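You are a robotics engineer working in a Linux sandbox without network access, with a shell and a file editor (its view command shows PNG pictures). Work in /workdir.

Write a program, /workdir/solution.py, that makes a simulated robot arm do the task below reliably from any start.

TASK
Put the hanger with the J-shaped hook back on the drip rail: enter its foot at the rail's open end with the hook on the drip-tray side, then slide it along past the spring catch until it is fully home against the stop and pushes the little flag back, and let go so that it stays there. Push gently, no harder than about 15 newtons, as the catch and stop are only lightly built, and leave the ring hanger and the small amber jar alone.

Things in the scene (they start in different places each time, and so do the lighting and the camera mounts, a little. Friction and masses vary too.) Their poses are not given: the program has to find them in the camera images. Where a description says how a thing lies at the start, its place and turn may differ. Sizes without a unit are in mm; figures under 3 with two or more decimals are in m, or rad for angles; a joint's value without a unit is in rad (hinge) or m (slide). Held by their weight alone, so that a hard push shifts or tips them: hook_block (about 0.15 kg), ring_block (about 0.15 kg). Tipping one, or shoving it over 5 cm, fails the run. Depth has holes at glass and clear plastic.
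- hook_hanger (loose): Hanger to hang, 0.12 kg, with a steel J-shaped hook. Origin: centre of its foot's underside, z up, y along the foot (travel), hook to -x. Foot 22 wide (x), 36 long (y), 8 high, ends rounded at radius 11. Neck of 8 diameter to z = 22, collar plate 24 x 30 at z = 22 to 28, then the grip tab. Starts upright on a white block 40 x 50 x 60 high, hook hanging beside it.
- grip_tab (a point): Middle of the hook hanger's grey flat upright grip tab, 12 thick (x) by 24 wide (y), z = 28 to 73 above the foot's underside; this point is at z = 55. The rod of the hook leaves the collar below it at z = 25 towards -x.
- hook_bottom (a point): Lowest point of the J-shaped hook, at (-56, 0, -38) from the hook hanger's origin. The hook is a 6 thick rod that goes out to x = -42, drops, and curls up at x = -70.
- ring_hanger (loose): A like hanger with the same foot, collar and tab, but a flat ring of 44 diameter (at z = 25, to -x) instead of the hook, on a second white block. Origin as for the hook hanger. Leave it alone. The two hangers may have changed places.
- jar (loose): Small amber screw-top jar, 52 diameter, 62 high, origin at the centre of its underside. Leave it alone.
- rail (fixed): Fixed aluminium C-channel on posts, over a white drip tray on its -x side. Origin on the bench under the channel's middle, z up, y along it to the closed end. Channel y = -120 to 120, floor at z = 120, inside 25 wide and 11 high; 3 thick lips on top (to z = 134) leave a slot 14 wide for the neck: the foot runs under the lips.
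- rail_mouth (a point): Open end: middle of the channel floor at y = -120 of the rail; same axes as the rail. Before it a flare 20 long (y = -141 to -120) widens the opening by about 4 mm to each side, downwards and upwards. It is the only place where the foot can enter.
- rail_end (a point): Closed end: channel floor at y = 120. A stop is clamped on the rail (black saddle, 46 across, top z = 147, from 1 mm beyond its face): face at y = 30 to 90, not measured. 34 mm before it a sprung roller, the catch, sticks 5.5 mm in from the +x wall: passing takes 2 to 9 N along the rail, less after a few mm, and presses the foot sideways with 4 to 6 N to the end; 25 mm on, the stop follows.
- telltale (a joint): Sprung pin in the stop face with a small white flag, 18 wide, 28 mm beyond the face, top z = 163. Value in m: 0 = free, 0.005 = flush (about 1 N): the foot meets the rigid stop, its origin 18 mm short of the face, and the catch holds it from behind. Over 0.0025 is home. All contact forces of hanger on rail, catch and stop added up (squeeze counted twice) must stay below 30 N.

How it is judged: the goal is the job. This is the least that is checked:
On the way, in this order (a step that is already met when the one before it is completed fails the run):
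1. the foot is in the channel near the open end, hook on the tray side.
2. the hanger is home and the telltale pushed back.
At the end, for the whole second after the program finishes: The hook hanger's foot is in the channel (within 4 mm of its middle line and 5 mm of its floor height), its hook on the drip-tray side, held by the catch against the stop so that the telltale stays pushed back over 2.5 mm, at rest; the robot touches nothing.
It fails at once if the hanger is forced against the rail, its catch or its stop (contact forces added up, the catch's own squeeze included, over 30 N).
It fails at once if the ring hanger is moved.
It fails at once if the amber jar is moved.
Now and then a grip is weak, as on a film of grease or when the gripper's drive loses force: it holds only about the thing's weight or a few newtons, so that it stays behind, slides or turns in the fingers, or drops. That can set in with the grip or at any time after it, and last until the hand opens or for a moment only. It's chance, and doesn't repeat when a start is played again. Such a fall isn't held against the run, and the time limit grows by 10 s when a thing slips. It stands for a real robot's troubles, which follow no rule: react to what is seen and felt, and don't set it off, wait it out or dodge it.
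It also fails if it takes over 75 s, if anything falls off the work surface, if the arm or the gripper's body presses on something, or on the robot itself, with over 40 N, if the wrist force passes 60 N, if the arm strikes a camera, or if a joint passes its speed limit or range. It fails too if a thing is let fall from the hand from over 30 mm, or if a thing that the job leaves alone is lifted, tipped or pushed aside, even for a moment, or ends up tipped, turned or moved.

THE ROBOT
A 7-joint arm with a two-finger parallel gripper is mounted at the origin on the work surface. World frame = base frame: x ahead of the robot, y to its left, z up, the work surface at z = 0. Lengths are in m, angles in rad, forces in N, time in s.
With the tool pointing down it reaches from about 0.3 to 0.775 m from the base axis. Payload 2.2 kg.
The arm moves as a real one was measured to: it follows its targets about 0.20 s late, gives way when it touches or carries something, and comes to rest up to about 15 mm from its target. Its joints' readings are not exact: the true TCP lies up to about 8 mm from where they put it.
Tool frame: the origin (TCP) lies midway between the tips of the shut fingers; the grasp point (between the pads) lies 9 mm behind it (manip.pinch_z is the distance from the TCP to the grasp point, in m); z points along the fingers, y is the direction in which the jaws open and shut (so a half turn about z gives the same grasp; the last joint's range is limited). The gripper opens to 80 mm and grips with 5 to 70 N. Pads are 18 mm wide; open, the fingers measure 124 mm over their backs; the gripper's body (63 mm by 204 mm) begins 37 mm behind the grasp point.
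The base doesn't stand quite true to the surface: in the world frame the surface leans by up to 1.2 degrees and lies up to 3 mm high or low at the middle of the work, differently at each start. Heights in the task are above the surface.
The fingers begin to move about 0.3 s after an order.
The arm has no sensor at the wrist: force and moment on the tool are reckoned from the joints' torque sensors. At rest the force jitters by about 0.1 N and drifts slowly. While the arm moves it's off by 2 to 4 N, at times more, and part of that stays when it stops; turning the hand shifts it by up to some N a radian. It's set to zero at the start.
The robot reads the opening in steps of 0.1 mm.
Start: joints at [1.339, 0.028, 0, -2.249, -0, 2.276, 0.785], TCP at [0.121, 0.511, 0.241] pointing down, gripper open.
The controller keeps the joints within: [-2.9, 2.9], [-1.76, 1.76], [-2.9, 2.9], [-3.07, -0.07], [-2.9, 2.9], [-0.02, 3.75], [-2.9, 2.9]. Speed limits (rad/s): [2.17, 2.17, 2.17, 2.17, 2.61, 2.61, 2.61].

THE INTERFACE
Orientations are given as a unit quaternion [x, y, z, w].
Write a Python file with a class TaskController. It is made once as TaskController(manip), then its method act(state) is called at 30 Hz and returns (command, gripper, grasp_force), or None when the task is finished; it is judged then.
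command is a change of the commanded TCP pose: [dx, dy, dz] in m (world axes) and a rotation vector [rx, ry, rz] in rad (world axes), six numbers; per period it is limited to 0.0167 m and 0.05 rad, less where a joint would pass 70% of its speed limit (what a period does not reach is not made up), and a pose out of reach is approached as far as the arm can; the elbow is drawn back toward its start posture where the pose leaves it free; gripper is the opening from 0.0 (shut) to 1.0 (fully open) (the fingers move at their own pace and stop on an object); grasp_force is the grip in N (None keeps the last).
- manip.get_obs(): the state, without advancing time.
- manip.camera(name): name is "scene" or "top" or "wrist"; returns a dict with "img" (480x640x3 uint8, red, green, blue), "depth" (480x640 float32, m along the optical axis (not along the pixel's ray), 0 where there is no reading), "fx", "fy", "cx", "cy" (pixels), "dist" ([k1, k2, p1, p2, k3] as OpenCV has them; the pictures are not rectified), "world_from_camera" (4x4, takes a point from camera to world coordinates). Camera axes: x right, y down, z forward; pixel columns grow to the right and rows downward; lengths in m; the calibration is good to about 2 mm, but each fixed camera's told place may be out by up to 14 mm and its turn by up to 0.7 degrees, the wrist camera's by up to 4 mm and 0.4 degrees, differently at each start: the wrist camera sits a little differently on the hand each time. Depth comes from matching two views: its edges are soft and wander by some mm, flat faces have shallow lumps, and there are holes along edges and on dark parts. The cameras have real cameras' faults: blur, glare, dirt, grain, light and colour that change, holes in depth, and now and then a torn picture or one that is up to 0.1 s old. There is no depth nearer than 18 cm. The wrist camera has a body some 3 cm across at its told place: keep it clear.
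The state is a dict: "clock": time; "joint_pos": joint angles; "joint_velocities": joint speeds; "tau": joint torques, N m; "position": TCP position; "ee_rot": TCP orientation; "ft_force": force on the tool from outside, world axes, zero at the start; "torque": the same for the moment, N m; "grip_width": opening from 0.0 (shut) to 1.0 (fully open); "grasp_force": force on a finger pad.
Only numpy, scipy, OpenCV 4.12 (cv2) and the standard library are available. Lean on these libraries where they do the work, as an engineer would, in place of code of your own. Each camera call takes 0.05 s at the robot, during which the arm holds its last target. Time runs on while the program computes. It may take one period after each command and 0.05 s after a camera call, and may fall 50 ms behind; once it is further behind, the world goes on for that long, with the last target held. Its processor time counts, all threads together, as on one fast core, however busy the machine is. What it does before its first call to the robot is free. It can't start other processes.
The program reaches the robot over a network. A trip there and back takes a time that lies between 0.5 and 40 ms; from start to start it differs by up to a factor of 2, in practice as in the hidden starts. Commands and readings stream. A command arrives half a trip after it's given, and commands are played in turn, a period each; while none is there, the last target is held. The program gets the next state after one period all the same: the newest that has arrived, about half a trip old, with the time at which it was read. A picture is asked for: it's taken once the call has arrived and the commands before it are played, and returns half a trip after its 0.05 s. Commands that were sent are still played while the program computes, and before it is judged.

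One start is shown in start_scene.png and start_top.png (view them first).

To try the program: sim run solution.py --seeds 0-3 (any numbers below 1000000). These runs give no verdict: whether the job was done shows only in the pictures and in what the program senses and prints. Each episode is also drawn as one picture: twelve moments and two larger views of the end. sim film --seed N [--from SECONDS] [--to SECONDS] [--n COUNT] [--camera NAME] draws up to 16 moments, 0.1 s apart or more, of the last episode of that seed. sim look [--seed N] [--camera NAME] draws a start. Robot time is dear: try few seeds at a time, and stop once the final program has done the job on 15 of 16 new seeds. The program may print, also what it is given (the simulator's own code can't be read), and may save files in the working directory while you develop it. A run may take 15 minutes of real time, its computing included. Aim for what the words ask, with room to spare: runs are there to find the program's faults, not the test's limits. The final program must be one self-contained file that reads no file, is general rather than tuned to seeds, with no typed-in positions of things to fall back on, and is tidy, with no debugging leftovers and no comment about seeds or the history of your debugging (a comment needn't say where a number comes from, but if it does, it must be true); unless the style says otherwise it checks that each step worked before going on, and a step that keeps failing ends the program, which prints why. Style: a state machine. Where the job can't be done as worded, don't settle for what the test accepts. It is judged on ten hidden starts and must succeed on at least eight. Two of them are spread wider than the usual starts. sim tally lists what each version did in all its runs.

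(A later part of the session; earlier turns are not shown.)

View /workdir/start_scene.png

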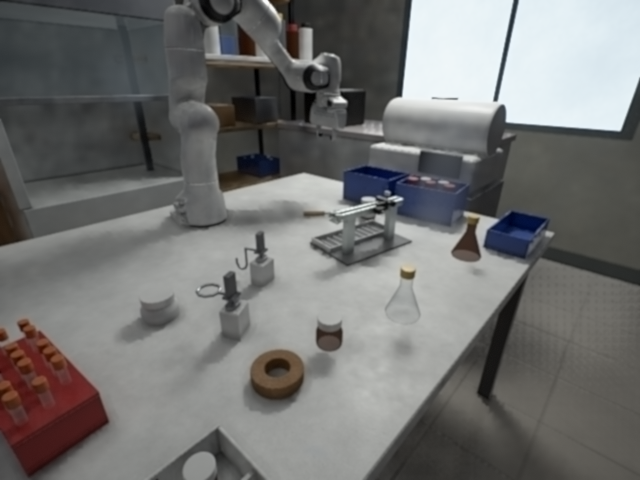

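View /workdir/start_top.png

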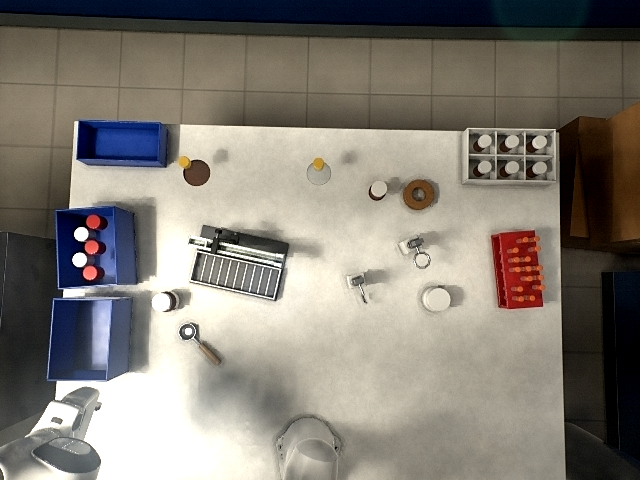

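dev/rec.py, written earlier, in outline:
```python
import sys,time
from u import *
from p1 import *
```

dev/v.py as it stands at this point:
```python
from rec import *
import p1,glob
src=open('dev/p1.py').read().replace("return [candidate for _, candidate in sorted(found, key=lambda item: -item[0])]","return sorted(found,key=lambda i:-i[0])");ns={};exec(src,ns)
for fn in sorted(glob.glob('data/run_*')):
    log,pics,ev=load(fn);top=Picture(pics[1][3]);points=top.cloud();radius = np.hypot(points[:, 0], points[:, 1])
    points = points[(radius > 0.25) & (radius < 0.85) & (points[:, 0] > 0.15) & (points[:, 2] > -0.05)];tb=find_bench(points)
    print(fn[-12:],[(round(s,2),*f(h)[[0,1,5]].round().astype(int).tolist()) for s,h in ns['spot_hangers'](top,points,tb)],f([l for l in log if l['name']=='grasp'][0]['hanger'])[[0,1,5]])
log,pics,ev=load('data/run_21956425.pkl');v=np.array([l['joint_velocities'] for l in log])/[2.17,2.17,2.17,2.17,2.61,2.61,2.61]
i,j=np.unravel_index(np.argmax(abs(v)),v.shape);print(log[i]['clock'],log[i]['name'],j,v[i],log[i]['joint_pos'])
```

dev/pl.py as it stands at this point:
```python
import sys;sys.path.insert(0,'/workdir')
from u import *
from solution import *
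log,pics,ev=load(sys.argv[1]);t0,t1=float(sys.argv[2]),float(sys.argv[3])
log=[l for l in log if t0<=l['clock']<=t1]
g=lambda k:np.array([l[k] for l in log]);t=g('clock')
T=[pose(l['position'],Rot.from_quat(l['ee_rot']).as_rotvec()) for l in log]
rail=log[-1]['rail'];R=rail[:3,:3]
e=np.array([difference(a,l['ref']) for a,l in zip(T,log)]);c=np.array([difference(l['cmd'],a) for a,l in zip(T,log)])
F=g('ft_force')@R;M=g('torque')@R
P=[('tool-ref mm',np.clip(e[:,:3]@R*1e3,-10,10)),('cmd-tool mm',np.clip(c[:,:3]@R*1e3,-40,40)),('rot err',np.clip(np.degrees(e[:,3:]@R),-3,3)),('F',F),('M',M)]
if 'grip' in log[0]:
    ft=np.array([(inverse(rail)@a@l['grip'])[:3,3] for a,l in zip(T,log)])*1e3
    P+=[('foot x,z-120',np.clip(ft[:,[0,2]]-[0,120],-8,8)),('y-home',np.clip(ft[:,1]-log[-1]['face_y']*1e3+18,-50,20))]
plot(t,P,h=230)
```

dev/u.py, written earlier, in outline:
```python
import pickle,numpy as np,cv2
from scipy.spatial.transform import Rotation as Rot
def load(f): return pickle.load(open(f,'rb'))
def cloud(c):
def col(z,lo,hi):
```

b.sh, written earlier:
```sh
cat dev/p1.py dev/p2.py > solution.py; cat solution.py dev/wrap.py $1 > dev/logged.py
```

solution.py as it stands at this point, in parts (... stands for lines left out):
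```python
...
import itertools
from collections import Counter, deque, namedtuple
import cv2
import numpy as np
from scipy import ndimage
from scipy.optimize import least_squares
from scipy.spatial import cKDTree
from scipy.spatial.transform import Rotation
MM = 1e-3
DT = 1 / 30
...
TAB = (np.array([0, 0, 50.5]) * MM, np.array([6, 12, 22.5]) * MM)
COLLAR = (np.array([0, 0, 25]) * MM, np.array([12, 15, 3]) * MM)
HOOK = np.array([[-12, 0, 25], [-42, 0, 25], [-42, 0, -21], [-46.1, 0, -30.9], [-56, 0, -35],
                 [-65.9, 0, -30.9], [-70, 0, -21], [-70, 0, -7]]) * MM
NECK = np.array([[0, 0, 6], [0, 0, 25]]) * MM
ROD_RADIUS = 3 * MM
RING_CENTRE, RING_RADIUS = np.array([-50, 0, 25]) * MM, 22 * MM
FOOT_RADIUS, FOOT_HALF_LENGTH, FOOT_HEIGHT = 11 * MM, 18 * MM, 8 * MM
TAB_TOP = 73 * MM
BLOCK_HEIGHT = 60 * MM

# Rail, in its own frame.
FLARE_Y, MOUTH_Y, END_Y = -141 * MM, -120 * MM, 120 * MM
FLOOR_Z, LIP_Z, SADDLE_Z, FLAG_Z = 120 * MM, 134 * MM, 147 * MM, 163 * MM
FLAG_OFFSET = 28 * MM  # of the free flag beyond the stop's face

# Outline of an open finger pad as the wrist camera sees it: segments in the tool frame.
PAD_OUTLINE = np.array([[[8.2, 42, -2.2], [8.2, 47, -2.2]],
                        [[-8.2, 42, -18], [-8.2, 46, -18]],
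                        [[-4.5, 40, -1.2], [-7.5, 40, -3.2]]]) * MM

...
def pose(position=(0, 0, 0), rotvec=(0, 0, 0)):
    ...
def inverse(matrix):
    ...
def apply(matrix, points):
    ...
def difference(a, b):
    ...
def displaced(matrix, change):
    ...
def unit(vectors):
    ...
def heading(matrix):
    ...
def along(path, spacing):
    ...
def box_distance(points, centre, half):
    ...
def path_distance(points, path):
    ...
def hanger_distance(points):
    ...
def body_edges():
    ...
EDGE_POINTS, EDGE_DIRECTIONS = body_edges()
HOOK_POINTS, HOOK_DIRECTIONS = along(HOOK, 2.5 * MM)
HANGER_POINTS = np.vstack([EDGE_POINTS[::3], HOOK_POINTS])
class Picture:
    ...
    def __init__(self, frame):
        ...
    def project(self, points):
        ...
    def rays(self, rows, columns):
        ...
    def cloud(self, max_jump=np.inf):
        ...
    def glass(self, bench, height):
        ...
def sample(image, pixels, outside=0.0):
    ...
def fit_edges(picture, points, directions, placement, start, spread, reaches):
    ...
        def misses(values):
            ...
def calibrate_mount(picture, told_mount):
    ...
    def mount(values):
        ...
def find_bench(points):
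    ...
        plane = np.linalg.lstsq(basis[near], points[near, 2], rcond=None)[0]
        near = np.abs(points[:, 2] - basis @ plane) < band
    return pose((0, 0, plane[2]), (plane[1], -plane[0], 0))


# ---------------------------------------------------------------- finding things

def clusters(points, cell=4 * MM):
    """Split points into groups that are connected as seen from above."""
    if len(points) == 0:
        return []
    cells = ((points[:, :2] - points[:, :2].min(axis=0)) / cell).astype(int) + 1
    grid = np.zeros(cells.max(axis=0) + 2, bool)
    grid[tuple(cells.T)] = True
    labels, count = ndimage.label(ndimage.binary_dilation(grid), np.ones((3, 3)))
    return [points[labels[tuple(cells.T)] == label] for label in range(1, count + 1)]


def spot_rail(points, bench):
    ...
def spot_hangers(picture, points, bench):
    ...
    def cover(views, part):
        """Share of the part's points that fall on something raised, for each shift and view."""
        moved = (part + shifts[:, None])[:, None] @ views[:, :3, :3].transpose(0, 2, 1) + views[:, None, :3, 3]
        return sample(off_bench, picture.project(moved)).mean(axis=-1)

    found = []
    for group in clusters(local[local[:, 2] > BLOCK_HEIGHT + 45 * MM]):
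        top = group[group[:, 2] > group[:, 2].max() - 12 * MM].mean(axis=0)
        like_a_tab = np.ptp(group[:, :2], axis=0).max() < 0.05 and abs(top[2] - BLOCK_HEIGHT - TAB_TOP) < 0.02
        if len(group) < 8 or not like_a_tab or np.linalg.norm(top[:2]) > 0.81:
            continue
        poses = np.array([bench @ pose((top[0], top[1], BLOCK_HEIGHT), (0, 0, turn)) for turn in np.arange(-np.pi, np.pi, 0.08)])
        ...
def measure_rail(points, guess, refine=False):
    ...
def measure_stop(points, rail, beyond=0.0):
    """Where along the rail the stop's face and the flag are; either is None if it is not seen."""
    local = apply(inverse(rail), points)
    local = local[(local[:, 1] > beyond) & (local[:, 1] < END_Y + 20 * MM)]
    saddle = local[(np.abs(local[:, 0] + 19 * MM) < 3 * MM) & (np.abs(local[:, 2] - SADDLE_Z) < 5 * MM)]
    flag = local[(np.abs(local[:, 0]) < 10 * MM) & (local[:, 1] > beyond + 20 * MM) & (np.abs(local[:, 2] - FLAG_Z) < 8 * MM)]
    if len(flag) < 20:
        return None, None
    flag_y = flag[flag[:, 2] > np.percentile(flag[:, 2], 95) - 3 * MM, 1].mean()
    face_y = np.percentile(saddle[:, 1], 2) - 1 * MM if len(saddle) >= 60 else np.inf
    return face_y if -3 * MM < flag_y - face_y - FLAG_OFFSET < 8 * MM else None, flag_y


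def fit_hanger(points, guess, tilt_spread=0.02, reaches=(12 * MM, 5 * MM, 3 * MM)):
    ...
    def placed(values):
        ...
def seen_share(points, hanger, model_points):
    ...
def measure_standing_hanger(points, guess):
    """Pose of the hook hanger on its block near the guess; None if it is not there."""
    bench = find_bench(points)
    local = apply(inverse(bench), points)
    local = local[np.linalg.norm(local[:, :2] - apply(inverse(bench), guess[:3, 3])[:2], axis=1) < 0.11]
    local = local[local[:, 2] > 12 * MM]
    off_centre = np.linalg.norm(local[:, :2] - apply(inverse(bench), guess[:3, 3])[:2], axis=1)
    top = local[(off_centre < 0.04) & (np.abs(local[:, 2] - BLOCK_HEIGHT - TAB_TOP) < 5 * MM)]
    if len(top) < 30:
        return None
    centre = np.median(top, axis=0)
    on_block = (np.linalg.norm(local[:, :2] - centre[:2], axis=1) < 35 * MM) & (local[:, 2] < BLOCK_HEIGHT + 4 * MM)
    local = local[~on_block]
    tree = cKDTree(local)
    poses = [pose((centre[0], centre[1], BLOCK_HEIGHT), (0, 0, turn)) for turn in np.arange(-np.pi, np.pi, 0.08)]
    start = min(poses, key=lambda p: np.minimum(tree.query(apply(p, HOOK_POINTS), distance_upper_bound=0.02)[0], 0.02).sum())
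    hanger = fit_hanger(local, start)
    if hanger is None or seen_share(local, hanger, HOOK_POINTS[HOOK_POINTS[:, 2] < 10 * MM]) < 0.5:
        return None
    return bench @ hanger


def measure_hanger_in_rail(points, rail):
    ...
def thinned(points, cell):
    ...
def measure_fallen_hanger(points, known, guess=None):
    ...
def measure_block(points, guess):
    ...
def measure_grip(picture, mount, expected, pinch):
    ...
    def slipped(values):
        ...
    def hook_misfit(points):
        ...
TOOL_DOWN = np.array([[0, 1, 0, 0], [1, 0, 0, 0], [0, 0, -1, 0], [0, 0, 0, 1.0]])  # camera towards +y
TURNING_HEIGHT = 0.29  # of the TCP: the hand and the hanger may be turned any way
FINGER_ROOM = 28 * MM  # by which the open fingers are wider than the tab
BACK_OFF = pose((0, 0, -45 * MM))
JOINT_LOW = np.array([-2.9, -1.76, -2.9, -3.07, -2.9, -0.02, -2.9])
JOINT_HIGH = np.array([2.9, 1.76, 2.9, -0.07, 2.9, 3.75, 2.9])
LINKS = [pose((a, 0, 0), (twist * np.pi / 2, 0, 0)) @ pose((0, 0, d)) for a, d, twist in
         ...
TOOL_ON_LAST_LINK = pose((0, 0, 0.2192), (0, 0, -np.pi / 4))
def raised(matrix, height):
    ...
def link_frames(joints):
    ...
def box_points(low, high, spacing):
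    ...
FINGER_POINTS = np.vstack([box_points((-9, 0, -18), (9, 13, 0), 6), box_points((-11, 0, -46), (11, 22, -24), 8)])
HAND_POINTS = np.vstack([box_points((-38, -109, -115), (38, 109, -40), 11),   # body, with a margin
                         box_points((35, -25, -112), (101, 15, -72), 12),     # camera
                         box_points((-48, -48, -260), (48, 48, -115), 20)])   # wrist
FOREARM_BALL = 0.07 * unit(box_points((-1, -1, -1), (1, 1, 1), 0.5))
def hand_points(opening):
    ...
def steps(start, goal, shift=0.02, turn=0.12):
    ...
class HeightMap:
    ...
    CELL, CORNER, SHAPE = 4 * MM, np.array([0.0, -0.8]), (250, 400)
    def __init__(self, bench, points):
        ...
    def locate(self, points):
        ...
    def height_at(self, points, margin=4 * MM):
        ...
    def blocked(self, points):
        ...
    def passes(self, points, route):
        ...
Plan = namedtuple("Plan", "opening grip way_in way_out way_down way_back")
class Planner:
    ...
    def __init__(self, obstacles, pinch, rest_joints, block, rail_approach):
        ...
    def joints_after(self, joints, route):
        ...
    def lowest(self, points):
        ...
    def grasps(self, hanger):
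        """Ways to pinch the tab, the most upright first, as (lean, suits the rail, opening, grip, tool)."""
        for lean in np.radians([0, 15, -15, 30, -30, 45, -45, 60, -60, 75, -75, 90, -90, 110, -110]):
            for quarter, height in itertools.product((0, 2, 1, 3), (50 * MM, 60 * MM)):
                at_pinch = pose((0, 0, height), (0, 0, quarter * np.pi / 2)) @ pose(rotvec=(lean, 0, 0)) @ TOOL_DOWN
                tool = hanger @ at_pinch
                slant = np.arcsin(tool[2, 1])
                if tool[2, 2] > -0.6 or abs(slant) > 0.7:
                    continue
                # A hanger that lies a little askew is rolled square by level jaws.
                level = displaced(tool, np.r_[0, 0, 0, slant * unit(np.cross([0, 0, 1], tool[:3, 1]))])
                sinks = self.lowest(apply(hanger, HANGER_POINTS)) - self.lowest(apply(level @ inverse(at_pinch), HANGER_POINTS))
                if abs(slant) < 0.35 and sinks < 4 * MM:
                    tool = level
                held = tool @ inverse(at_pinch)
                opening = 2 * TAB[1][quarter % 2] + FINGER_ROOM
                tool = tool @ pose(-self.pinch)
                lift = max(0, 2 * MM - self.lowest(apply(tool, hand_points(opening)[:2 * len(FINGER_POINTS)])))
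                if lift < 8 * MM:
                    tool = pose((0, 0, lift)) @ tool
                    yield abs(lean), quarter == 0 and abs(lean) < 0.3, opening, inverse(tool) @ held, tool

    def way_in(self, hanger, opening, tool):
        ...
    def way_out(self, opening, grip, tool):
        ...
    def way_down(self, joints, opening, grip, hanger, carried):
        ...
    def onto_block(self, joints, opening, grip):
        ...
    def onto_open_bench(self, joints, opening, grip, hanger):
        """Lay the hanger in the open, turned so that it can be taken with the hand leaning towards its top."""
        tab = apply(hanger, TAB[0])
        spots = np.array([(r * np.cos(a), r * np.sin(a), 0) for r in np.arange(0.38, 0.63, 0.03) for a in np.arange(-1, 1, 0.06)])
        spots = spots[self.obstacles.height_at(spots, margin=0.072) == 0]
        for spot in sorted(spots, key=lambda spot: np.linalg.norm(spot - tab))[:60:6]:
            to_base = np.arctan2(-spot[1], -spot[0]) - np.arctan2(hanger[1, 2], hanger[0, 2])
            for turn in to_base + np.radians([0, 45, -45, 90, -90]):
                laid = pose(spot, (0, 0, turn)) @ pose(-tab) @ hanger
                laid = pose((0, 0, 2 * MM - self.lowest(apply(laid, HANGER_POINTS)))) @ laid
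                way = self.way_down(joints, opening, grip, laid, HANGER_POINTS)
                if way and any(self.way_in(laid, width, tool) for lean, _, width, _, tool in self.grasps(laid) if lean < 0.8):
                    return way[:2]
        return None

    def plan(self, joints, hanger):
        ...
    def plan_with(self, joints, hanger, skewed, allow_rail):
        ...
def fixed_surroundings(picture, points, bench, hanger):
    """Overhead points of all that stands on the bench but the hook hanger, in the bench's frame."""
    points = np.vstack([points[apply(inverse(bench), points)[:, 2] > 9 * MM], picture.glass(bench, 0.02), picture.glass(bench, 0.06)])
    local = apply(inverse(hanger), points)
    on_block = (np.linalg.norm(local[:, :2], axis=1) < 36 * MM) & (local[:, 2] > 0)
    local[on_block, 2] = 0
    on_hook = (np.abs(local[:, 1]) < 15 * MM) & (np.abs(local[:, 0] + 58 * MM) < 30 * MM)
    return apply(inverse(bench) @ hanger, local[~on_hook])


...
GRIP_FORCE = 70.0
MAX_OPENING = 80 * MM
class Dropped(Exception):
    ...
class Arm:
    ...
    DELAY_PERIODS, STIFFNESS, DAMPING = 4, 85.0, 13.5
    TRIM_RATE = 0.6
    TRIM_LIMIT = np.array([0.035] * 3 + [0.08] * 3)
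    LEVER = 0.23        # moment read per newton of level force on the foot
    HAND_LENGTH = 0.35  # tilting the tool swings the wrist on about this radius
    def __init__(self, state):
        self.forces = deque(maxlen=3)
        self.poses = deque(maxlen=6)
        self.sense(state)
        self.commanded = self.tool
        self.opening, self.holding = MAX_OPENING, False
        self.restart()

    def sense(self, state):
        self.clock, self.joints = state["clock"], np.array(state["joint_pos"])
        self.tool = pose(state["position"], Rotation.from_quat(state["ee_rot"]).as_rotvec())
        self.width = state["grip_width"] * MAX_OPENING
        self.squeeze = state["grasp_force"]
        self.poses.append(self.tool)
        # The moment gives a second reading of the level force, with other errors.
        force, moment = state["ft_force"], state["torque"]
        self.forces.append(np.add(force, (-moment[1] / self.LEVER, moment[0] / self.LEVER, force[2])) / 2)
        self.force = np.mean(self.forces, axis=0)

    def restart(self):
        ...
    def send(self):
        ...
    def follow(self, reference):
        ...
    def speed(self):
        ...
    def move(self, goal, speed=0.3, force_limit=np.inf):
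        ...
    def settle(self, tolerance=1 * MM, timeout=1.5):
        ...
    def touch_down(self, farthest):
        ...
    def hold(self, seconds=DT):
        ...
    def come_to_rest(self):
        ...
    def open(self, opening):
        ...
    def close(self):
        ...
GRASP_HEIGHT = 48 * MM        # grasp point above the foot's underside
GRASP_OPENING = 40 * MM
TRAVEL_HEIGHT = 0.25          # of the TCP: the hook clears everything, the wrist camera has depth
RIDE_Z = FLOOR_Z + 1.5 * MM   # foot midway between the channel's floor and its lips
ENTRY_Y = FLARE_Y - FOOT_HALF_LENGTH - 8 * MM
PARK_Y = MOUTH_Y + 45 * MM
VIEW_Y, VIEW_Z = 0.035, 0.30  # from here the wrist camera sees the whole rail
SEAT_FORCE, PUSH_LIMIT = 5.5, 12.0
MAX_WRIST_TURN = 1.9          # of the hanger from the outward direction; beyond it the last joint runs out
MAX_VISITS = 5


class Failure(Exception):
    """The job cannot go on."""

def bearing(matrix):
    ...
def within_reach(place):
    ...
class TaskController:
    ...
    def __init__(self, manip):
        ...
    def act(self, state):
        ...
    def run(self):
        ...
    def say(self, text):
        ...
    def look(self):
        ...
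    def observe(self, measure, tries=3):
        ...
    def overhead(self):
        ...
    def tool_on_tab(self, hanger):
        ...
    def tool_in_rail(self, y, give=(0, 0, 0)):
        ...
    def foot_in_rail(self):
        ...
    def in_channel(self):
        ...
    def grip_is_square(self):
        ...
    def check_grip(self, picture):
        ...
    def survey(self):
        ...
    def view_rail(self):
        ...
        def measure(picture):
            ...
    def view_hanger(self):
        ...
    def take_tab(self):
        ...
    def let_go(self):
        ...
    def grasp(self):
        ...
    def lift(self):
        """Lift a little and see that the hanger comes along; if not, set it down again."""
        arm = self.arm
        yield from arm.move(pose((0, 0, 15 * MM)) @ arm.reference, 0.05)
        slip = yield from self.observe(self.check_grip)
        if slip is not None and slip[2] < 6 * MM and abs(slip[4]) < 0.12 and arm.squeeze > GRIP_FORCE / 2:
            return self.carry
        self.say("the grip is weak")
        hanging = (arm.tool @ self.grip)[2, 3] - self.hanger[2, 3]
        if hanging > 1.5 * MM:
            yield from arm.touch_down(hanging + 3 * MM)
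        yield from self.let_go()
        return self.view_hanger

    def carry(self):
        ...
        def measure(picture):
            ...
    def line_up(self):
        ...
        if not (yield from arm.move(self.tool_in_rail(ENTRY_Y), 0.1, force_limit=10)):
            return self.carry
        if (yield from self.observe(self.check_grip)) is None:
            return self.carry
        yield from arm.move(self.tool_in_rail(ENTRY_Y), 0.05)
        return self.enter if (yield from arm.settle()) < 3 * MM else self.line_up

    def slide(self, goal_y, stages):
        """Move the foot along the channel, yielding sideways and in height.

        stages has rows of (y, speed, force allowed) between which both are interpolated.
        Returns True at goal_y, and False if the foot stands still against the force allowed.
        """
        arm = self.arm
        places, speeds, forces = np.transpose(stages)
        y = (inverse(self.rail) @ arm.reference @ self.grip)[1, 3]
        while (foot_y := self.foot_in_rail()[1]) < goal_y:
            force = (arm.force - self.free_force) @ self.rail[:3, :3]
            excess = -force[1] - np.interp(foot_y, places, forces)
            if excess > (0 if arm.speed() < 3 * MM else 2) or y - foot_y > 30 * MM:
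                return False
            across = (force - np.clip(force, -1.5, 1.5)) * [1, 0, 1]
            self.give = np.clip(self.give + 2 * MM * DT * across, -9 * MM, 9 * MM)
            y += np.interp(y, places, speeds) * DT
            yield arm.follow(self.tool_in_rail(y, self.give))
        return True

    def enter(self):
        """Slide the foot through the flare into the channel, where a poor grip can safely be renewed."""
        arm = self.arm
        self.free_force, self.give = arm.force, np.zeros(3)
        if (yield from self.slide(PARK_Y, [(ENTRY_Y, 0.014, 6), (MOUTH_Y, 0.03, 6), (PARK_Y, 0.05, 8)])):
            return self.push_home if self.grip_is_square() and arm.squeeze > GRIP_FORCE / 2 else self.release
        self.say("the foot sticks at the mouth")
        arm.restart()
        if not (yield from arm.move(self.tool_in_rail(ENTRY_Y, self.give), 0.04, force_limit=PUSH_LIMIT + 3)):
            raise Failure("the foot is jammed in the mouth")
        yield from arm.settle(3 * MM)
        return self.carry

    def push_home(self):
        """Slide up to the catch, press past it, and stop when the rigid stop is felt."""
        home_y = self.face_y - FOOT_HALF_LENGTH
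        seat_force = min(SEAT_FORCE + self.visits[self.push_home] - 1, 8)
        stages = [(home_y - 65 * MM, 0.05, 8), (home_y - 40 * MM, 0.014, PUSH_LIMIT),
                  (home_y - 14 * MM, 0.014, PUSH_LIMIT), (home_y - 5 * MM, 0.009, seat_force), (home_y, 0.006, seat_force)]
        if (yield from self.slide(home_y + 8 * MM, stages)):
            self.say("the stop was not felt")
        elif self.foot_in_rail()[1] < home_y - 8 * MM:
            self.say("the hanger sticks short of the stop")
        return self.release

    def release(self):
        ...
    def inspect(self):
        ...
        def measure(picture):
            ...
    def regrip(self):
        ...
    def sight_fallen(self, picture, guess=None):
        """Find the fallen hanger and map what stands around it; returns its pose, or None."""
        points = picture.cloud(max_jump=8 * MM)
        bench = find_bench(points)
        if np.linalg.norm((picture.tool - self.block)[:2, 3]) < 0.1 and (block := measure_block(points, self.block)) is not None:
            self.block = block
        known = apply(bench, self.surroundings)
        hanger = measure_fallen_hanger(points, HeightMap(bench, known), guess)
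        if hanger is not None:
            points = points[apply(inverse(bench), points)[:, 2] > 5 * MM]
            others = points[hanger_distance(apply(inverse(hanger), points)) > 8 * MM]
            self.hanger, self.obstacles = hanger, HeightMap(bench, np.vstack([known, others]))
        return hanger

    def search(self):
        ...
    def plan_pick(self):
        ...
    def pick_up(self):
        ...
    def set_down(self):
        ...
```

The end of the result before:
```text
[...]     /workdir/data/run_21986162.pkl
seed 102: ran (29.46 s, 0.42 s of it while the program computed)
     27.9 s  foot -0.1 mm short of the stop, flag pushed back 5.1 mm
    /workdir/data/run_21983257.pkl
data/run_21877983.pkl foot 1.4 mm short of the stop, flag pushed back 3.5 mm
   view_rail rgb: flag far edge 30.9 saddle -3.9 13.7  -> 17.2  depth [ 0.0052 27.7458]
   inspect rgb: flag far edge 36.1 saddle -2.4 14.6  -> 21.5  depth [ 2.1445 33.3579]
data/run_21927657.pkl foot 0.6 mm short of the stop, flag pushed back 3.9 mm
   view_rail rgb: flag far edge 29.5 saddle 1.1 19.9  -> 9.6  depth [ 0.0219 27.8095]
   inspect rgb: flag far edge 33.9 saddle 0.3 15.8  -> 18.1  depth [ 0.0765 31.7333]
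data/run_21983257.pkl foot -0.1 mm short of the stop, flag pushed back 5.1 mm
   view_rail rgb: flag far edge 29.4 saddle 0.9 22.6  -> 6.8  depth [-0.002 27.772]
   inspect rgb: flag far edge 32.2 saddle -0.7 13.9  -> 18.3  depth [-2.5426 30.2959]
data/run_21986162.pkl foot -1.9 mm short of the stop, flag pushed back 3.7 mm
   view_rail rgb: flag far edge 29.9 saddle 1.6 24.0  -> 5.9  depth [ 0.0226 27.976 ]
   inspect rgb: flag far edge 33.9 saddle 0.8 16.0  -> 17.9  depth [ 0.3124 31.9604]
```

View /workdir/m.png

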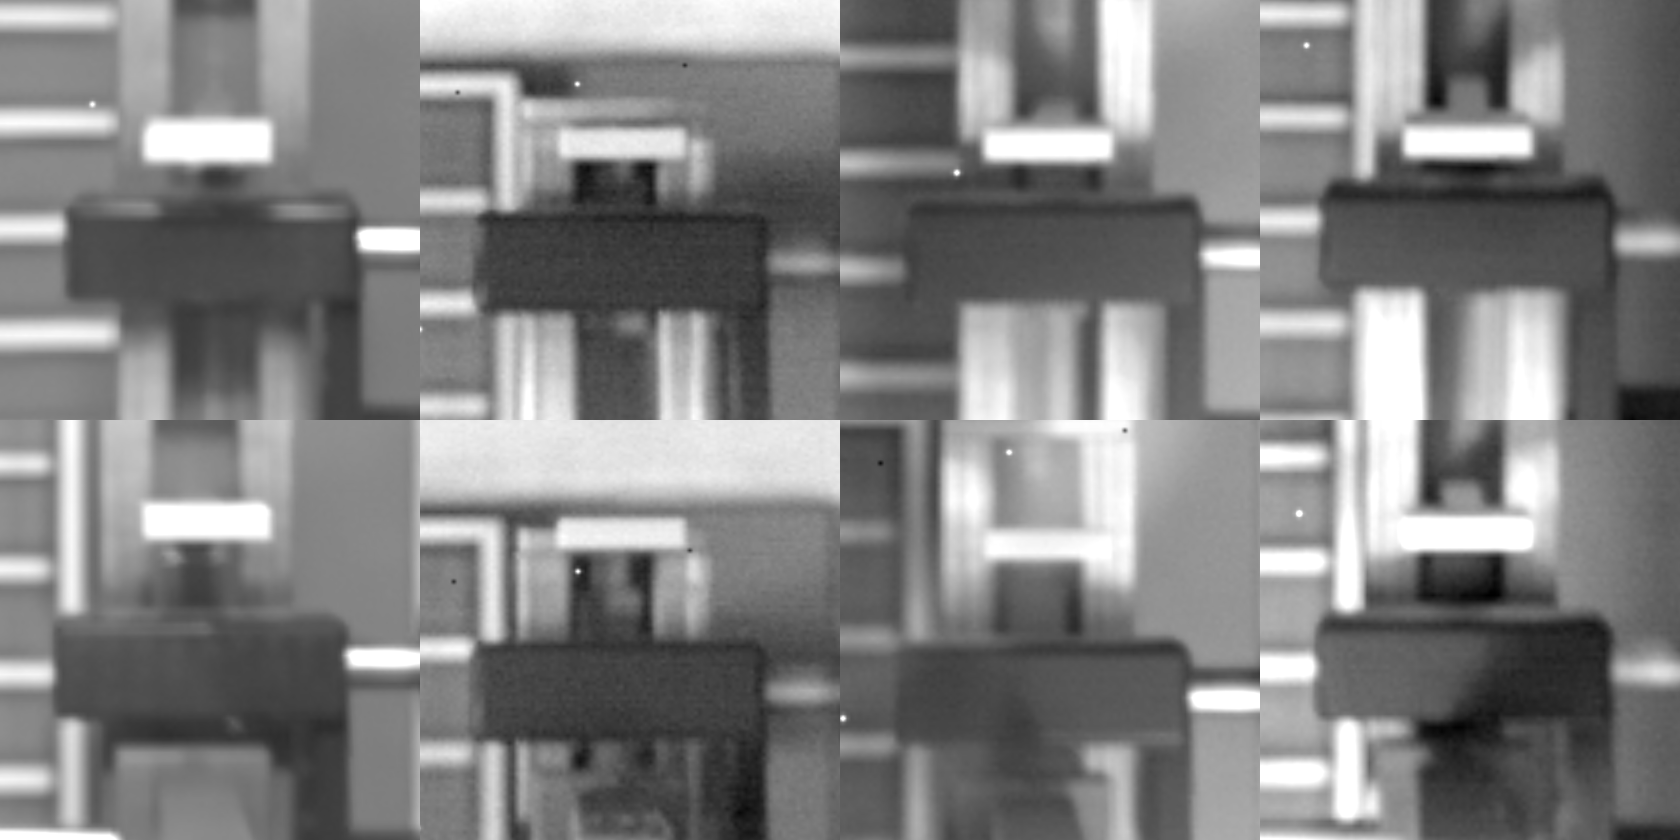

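```bash
cd /workdir; cat > dev/v.py <<'E'
from rec import *
import glob
print(load('data/run_21986162.pkl')[2])
R=[]
for fn in sorted(glob.glob('data/run_*'))[2:]:
    log,pics,ev=load(fn);L=log[-1]
    if 'home' not in ev[-1][1]: continue
    o=[]
    for n,name,t,c,s in(pics[2],pics[-1]):
        p=Picture(c);p.camera=p.camera@inverse(L['told_mount'])@L['mount'];pts=p.cloud();r=measure_rail(pts,L['rail'],True)
        fy=L['face_y'];a,fl=measure_stop(pts,r,0 if name=='view_rail' else fy-.01)
        l=apply(inverse(r),pts);l=l[(l[:,1]>fy-.01)&(l[:,1]<fy+.025)&(abs(l[:,2]-.147)<.004)]
        s1=l[abs(l[:,0]+.019)<.003,1];s2=l[(abs(l[:,0])<.022)&(abs(l[:,0])>.015),1];s3=l[(l[:,0]<-.015)&(l[:,0]>-.025),1]
        o.append(fl-np.array([a,0,np.median(s1),np.percentile(s1,[5,95]).mean(),np.percentile(s1,95),np.median(s2),np.median(s3)]))
        if name=='view_rail': w=np.median(s3)-a
    R.append(np.r_[o[1]-o[0],w]*1e3);print(R[-1].round(1))
print(np.mean(R,0),np.std(R,0))
E
python3 dev/v.py
```

```text
[(0.0, 'survey'), (0.0917, 'view_rail'), (3.3167, 'view_hanger'), (6.575, 'grasp'), (10.075, 'lift'), (11.2417, 'carry'), (14.2583, 'line_up'), (16.1917, 'enter'), (19.825, 'push_home'), (24.125, 'release'), (25.3583, 'inspect'), (26.8583, 'regrip'), (29.825, 'push_home'), (32.625, 'release'), (33.825, 'inspect'), (34.9583, 'foot -1.9 mm short of the stop, flag pushed back 3.7 mm'), (35.175, 'the hanger is home')]
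[5.1 5.9 4.  4.9 5.  4.6 4.4 8.2]
[3.5 5.6 4.5 4.2 4.9 4.2 4.2 8.9]
[ 5.1  5.3  4.7  5.7  5.7  5.1  5.8 10. ]
[4.5 6.7 4.9 5.2 5.5 5.2 4.3 8.2]
[5.9 4.6 5.1 5.1 5.1 5.4 5.2 8.4]
[3.9 3.9 4.4 4.3 4.8 4.4 4.4 8.7]
[4.9 4.7 5.4 5.2 5.2 5.  5.6 9.5]
[5.7 3.6 4.7 5.1 4.9 4.9 4.7 8.1]
[5.  3.6 4.  4.3 4.4 4.8 4.8 9.4]
[5.8 5.2 5.1 4.7 4.9 5.6 5.3 9.5]
[3.8 4.7 6.4 5.4 3.9 4.  5.7 9.3]
[5.1 2.5 5.5 4.7 4.7 5.  5.3 8.1]
[3.7 4.  4.9 4.4 5.  4.6 4.5 9.4]
[4.7604 4.6368 4.8957 4.867  4.9096 4.8374 4.935  8.9073] [0.7846 1.0756 0.6199 0.4412 0.433  0.4349 0.5335 0.617 ]
```

```bash
cd /workdir; python3 dev/pl.py data/run_21986162.pkl 16 34; python3 -c "
import sys;sys.path.insert(0,'dev')
from u import *
log=load('data/run_21986162.pkl')[0];print([(round(l['clock'],1),round(l['grasp_force']),round(l['grip_width']*80,1)) for l in log if 16<l['clock']<25][::10])"
```

View /workdir/m.png

```text
[(16.0, 43, 11.6), (16.4, 43, 11.6), (16.7, 43, 11.6), (17.0, 43, 11.6), (17.4, 43, 11.6), (17.7, 43, 11.6), (18.0, 43, 11.6), (18.4, 43, 11.6), (18.7, 43, 11.6), (19.0, 43, 11.6), (19.4, 43, 11.6), (19.7, 43, 11.6), (20.0, 43, 11.6), (20.4, 43, 11.6), (20.7, 43, 11.6), (21.0, 43, 11.6), (21.4, 43, 11.6), (21.7, 43, 11.6), (22.0, 43, 11.6), (22.4, 43, 11.6), (22.7, 43, 11.6), (23.0, 43, 11.6), (23.4, 70, 11.5), (23.7, 70, 11.5), (24.0, 70, 11.5), (24.4, 70, 11.5), (24.7, 0, 32.1)]
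```

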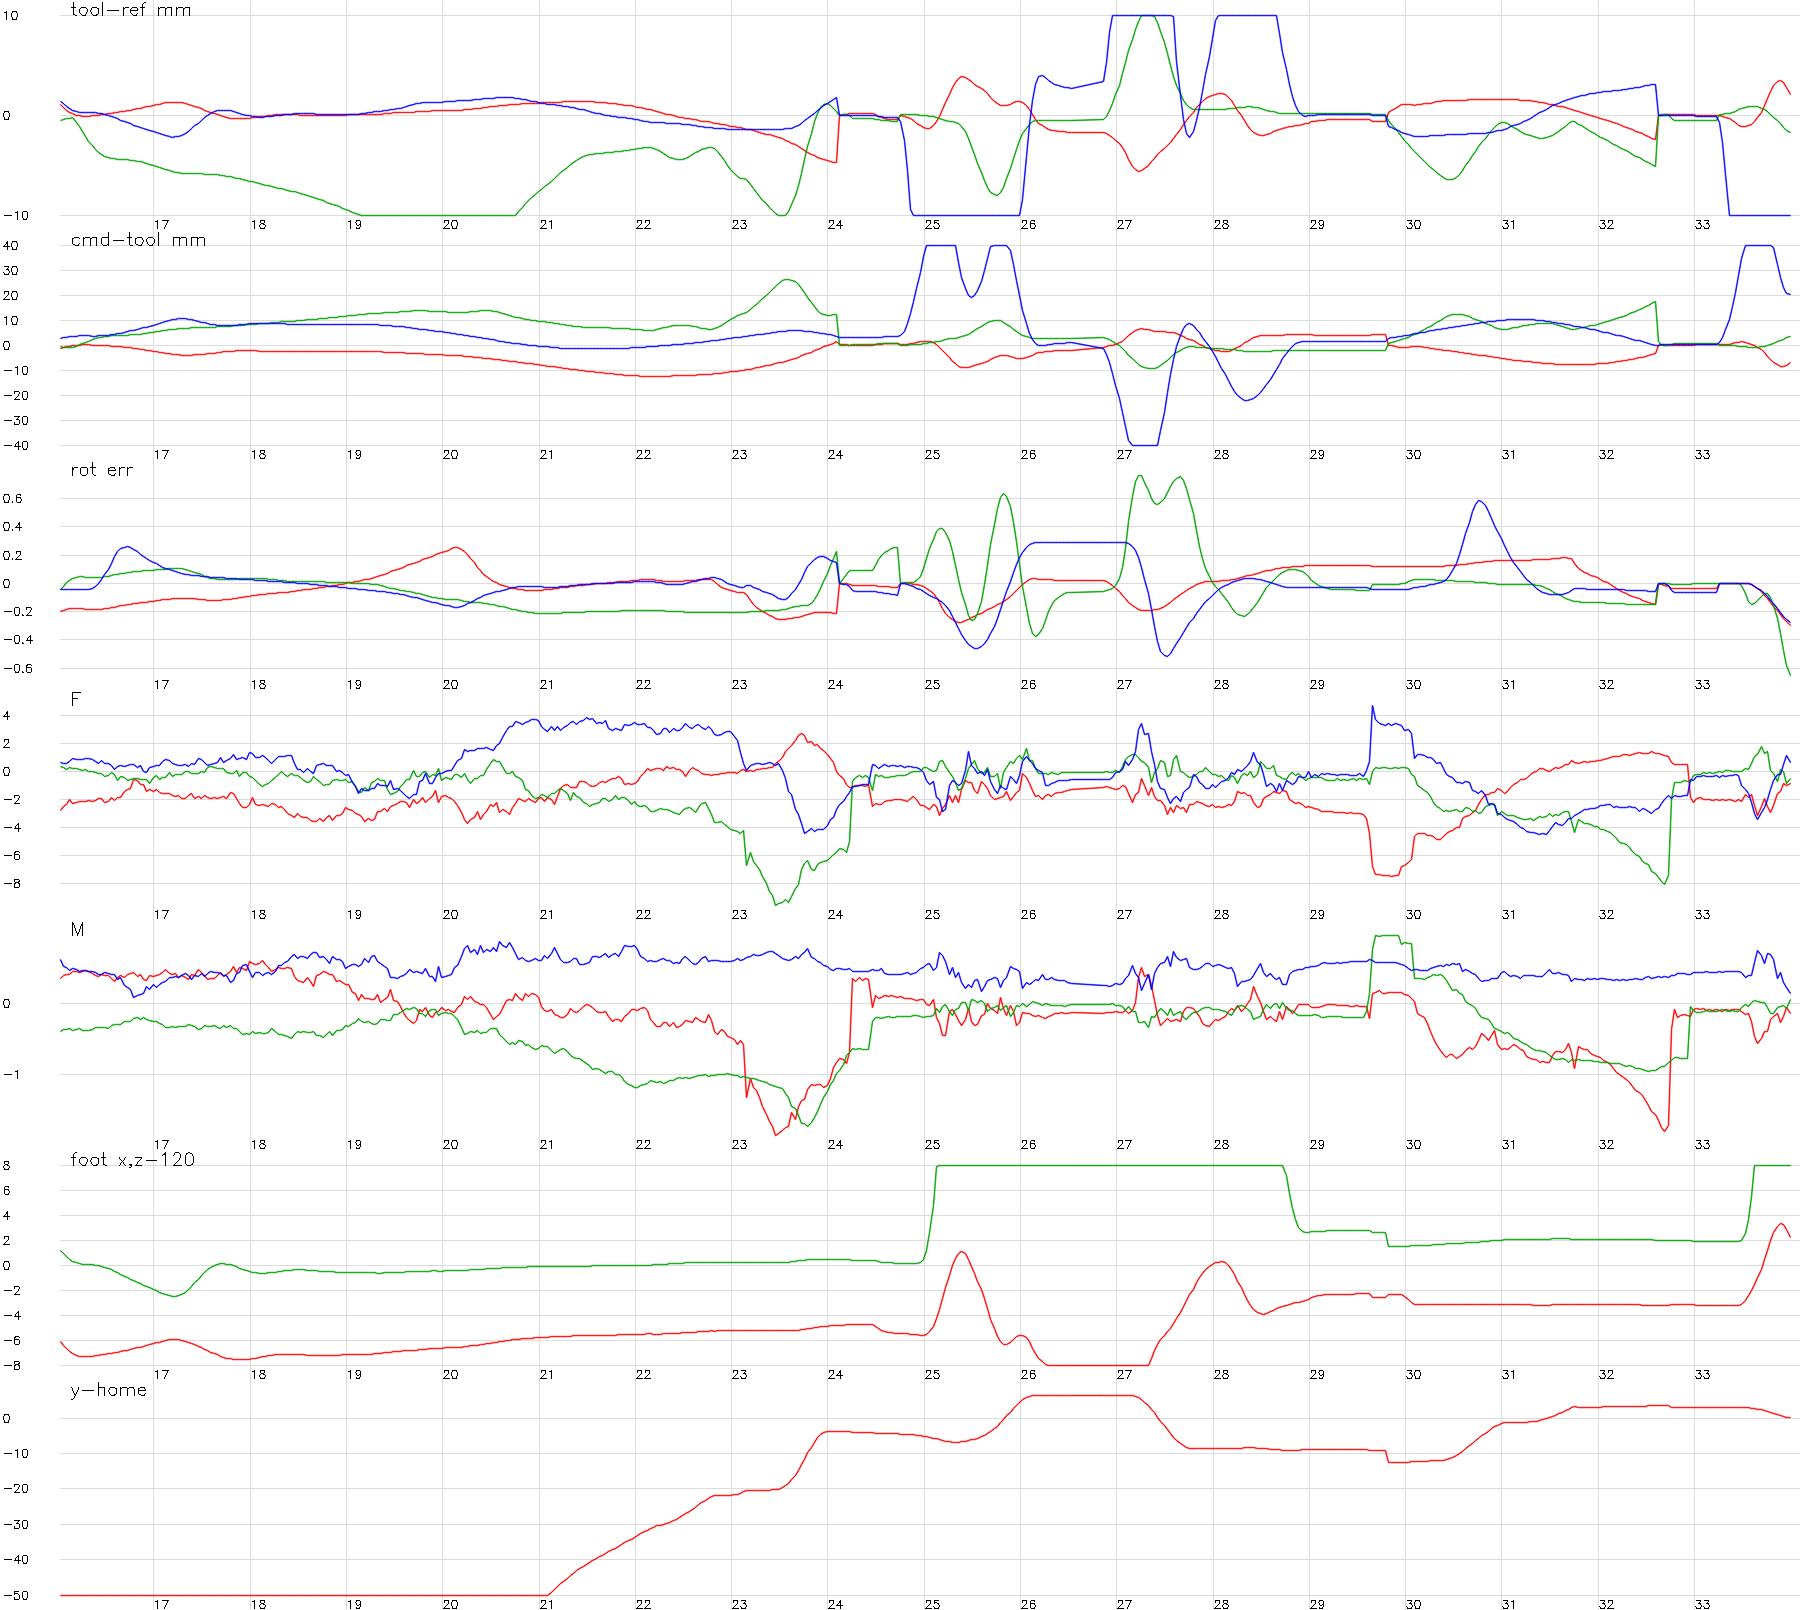

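```bash
cd /workdir; python3 - <<'E'
s=open('dev/p1.py').read()
s=s.replace("face_y = np.percentile(saddle[:, 1], 2) - 1 * MM if len(saddle) >= 60 else np.inf","face_y = np.percentile(saddle[:, 1], [5, 95]).mean() - SADDLE_OFFSET if len(saddle) >= 60 else np.inf")
s=s.replace("FLAG_OFFSET = 28 * MM  # of the free flag beyond the stop's face","SADDLE_OFFSET, FLAG_OFFSET = 8 * MM, 28 * MM  # of the saddle's middle and the free flag, beyond the stop's face")
s=s.replace("return face_y if -3 * MM < flag_y - face_y - FLAG_OFFSET < 8 * MM else None, flag_y","return (face_y if -4 * MM < flag_y - face_y - FLAG_OFFSET < 8 * MM else None), flag_y")
s=s.replace("""        poses = np.array([bench @ pose((top[0], top[1], BLOCK_HEIGHT), (0, 0, turn)) for turn in np.arange(-np.pi, np.pi, 0.08)])""","""        poses = np.array([bench @ pose((*top[:2], BLOCK_HEIGHT), (0, 0, turn)) for turn in HEADINGS])""")
s=s.replace("[pose((centre[0], centre[1], BLOCK_HEIGHT), (0, 0, turn)) for turn in np.arange(-np.pi, np.pi, 0.08)]","[pose((*centre[:2], BLOCK_HEIGHT), (0, 0, turn)) for turn in HEADINGS]")
s=s.replace("def clusters(","HEADINGS = np.arange(-np.pi, np.pi, 0.08)\n\n\ndef clusters(")
s=s.replace("""    flag = local[(np.abs(local[:, 0]) < 10 * MM) & (local[:, 1] > beyond + 20 * MM) & (np.abs(local[:, 2] - FLAG_Z) < 8 * MM)]""","""    flag = local[(np.abs(local[:, 0]) < 10 * MM) & (np.abs(local[:, 2] - FLAG_Z) < 8 * MM)]
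    flag = flag[flag[:, 1] > beyond + 20 * MM]""")
s=s.replace("""                sinks = self.lowest(apply(hanger, HANGER_POINTS)) - self.lowest(apply(level @ inverse(at_pinch), HANGER_POINTS))
                if abs(slant) < 0.35 and sinks < 4 * MM:""","""                lies, rolled = (self.lowest(apply(way, HANGER_POINTS)) for way in (hanger, level @ inverse(at_pinch)))
                if abs(slant) < 0.35 and lies - rolled < 4 * MM:""")
s=s.replace("""        spots = np.array([(r * np.cos(a), r * np.sin(a), 0) for r in np.arange(0.38, 0.63, 0.03) for a in np.arange(-1, 1, 0.06)])""","""        spots = np.array([(r * np.cos(a), r * np.sin(a), 0)
                          for r in np.arange(0.38, 0.63, 0.03) for a in np.arange(-1, 1, 0.06)])""")
s=s.replace("""                if way and any(self.way_in(laid, width, tool) for lean, _, width, _, tool in self.grasps(laid) if lean < 0.8):""","""                if way and any(self.way_in(laid, width, tool)
                               for lean, _, width, _, tool in self.grasps(laid) if lean < 0.8):""")
s=s.replace("""    points = np.vstack([points[apply(inverse(bench), points)[:, 2] > 9 * MM], picture.glass(bench, 0.02), picture.glass(bench, 0.06)])""","""    standing = points[apply(inverse(bench), points)[:, 2] > 9 * MM]
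    points = np.vstack([standing, picture.glass(bench, 0.02), picture.glass(bench, 0.06)])""")
open('dev/p1.py','w').write(s)
s=open('dev/p2.py').read()
s=s.replace("""        self.sense(state)
        self.commanded = self.tool
        self.opening, self.holding = MAX_OPENING, False
""","""        self.opening, self.holding, self.grip_weakened = MAX_OPENING, False, False
        self.sense(state)
        self.commanded = self.tool
""")
s=s.replace("""        self.squeeze = state["grasp_force"]
""","""        self.grip_weakened = self.holding and (self.grip_weakened or state["grasp_force"] < 0.8 * GRIP_FORCE)
""")
s=s.replace("and arm.squeeze > GRIP_FORCE / 2:","and not arm.grip_weakened:")
s=s.replace("""            return self.push_home if self.grip_is_square() and arm.squeeze > GRIP_FORCE / 2 else self.release""","""            return self.push_home if self.grip_is_square() else self.release""")
s=s.replace("def slide(self, goal_y, stages):","def slide(self, goal_y, stages, needs_firm_grip=False):")
s=s.replace("""stands still against the force allowed.
""","""stands still against the force allowed,
        or if the grip has weakened and a firm one is needed.
""")
s=s.replace("""            across = (force - np.clip(force, -1.5, 1.5)) * [1, 0, 1]
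            self.give = np.clip(self.give + 2 * MM * DT * across, -9 * MM, 9 * MM)
""","""            if needs_firm_grip and arm.grip_weakened:
                return False
            yielding = COMPLIANCE * (force - np.clip(force, -1.5, 1.5)) * [1, 0, 1]
            self.give = np.clip(self.give + yielding * DT, -9 * MM, 9 * MM)
""").replace("yield arm.follow(self.tool_in_rail(y, self.give))","yield arm.follow(self.tool_in_rail(y, self.give + yielding))")
s=s.replace("MAX_WRIST_TURN =","COMPLIANCE = 1.2 * MM         # per newton across the rail: given at once, and again each second\nMAX_WRIST_TURN =")
s=s.replace("""self.slide(home_y + 8 * MM, stages)):
            self.say("the stop was not felt")
""","""self.slide(home_y + 8 * MM, stages, needs_firm_grip=True)):
            self.say("the stop was not felt")
        elif self.arm.grip_weakened:
            self.say("the grip is too weak to push with")
""")
s=s.replace("""        if np.linalg.norm((picture.tool - self.block)[:2, 3]) < 0.1 and (block := measure_block(points, self.block)) is not None:
            self.block = block
""","""        above_block = np.linalg.norm((picture.tool - self.block)[:2, 3]) < 0.1
        if above_block and (block := measure_block(points, self.block)) is not None:
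            self.block = block
""")
open('dev/p2.py','w').write(s)
E
sh dev/b.sh; wc -l solution.py; grep -n squeeze solution.py; sim run dev/logged.py --seeds 14-15 | grep -vE "survey|view_|line_up"; for f in $(ls data/run_*|tail -2); do python3 dev/pl.py $f 15 29; cp m.png m_$((++i)).png; done; python3 -c "
import cv2,numpy as np
cv2.imwrite('m.png',np.vstack([cv2.imread(f'm_{i}.png')[[*range(0,460),*range(690,920)]] for i in(1,2)]))"
```

View /workdir/m.png

```text
1301 solution.py
seed 14: ran (29.31 s, 0.46 s of it while the program computed)
  peaks (forces smoothed over 0.04 s; joint_speed as a share of its limit): {'wrist_N': 6.18, 'joint_speed': 0.46}
  printed:
      6.1 s  grasp
      9.8 s  lift
     10.9 s  carry
     15.4 s  enter
     19.1 s  push_home
     25.4 s  release
     26.6 s  inspect
     27.8 s  foot 2.3 mm short of the stop, flag pushed back 4.9 mm
     28.0 s  the hanger is home
    /workdir/data/run_22000128.pkl
seed 15: ran (30.05 s, 0.34 s of it while the program computed)
  peaks (forces smoothed over 0.04 s; joint_speed as a share of its limit): {'wrist_N': 5.66, 'joint_speed': 0.33}
  printed:
      6.9 s  grasp
     10.9 s  lift
     12.1 s  carry
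     16.4 s  enter
     20.0 s  push_home
     26.1 s  release
     27.3 s  inspect
     28.6 s  foot 1.2 mm short of the stop, flag pushed back 5.3 mm
     28.7 s  the hanger is home
    /workdir/data/run_22000084.pkl
seed 14 drawn, picture: /workdir/pics/film_35_14.png
seed 15 drawn, picture: /workdir/pics/film_35_15.png
2 run
```

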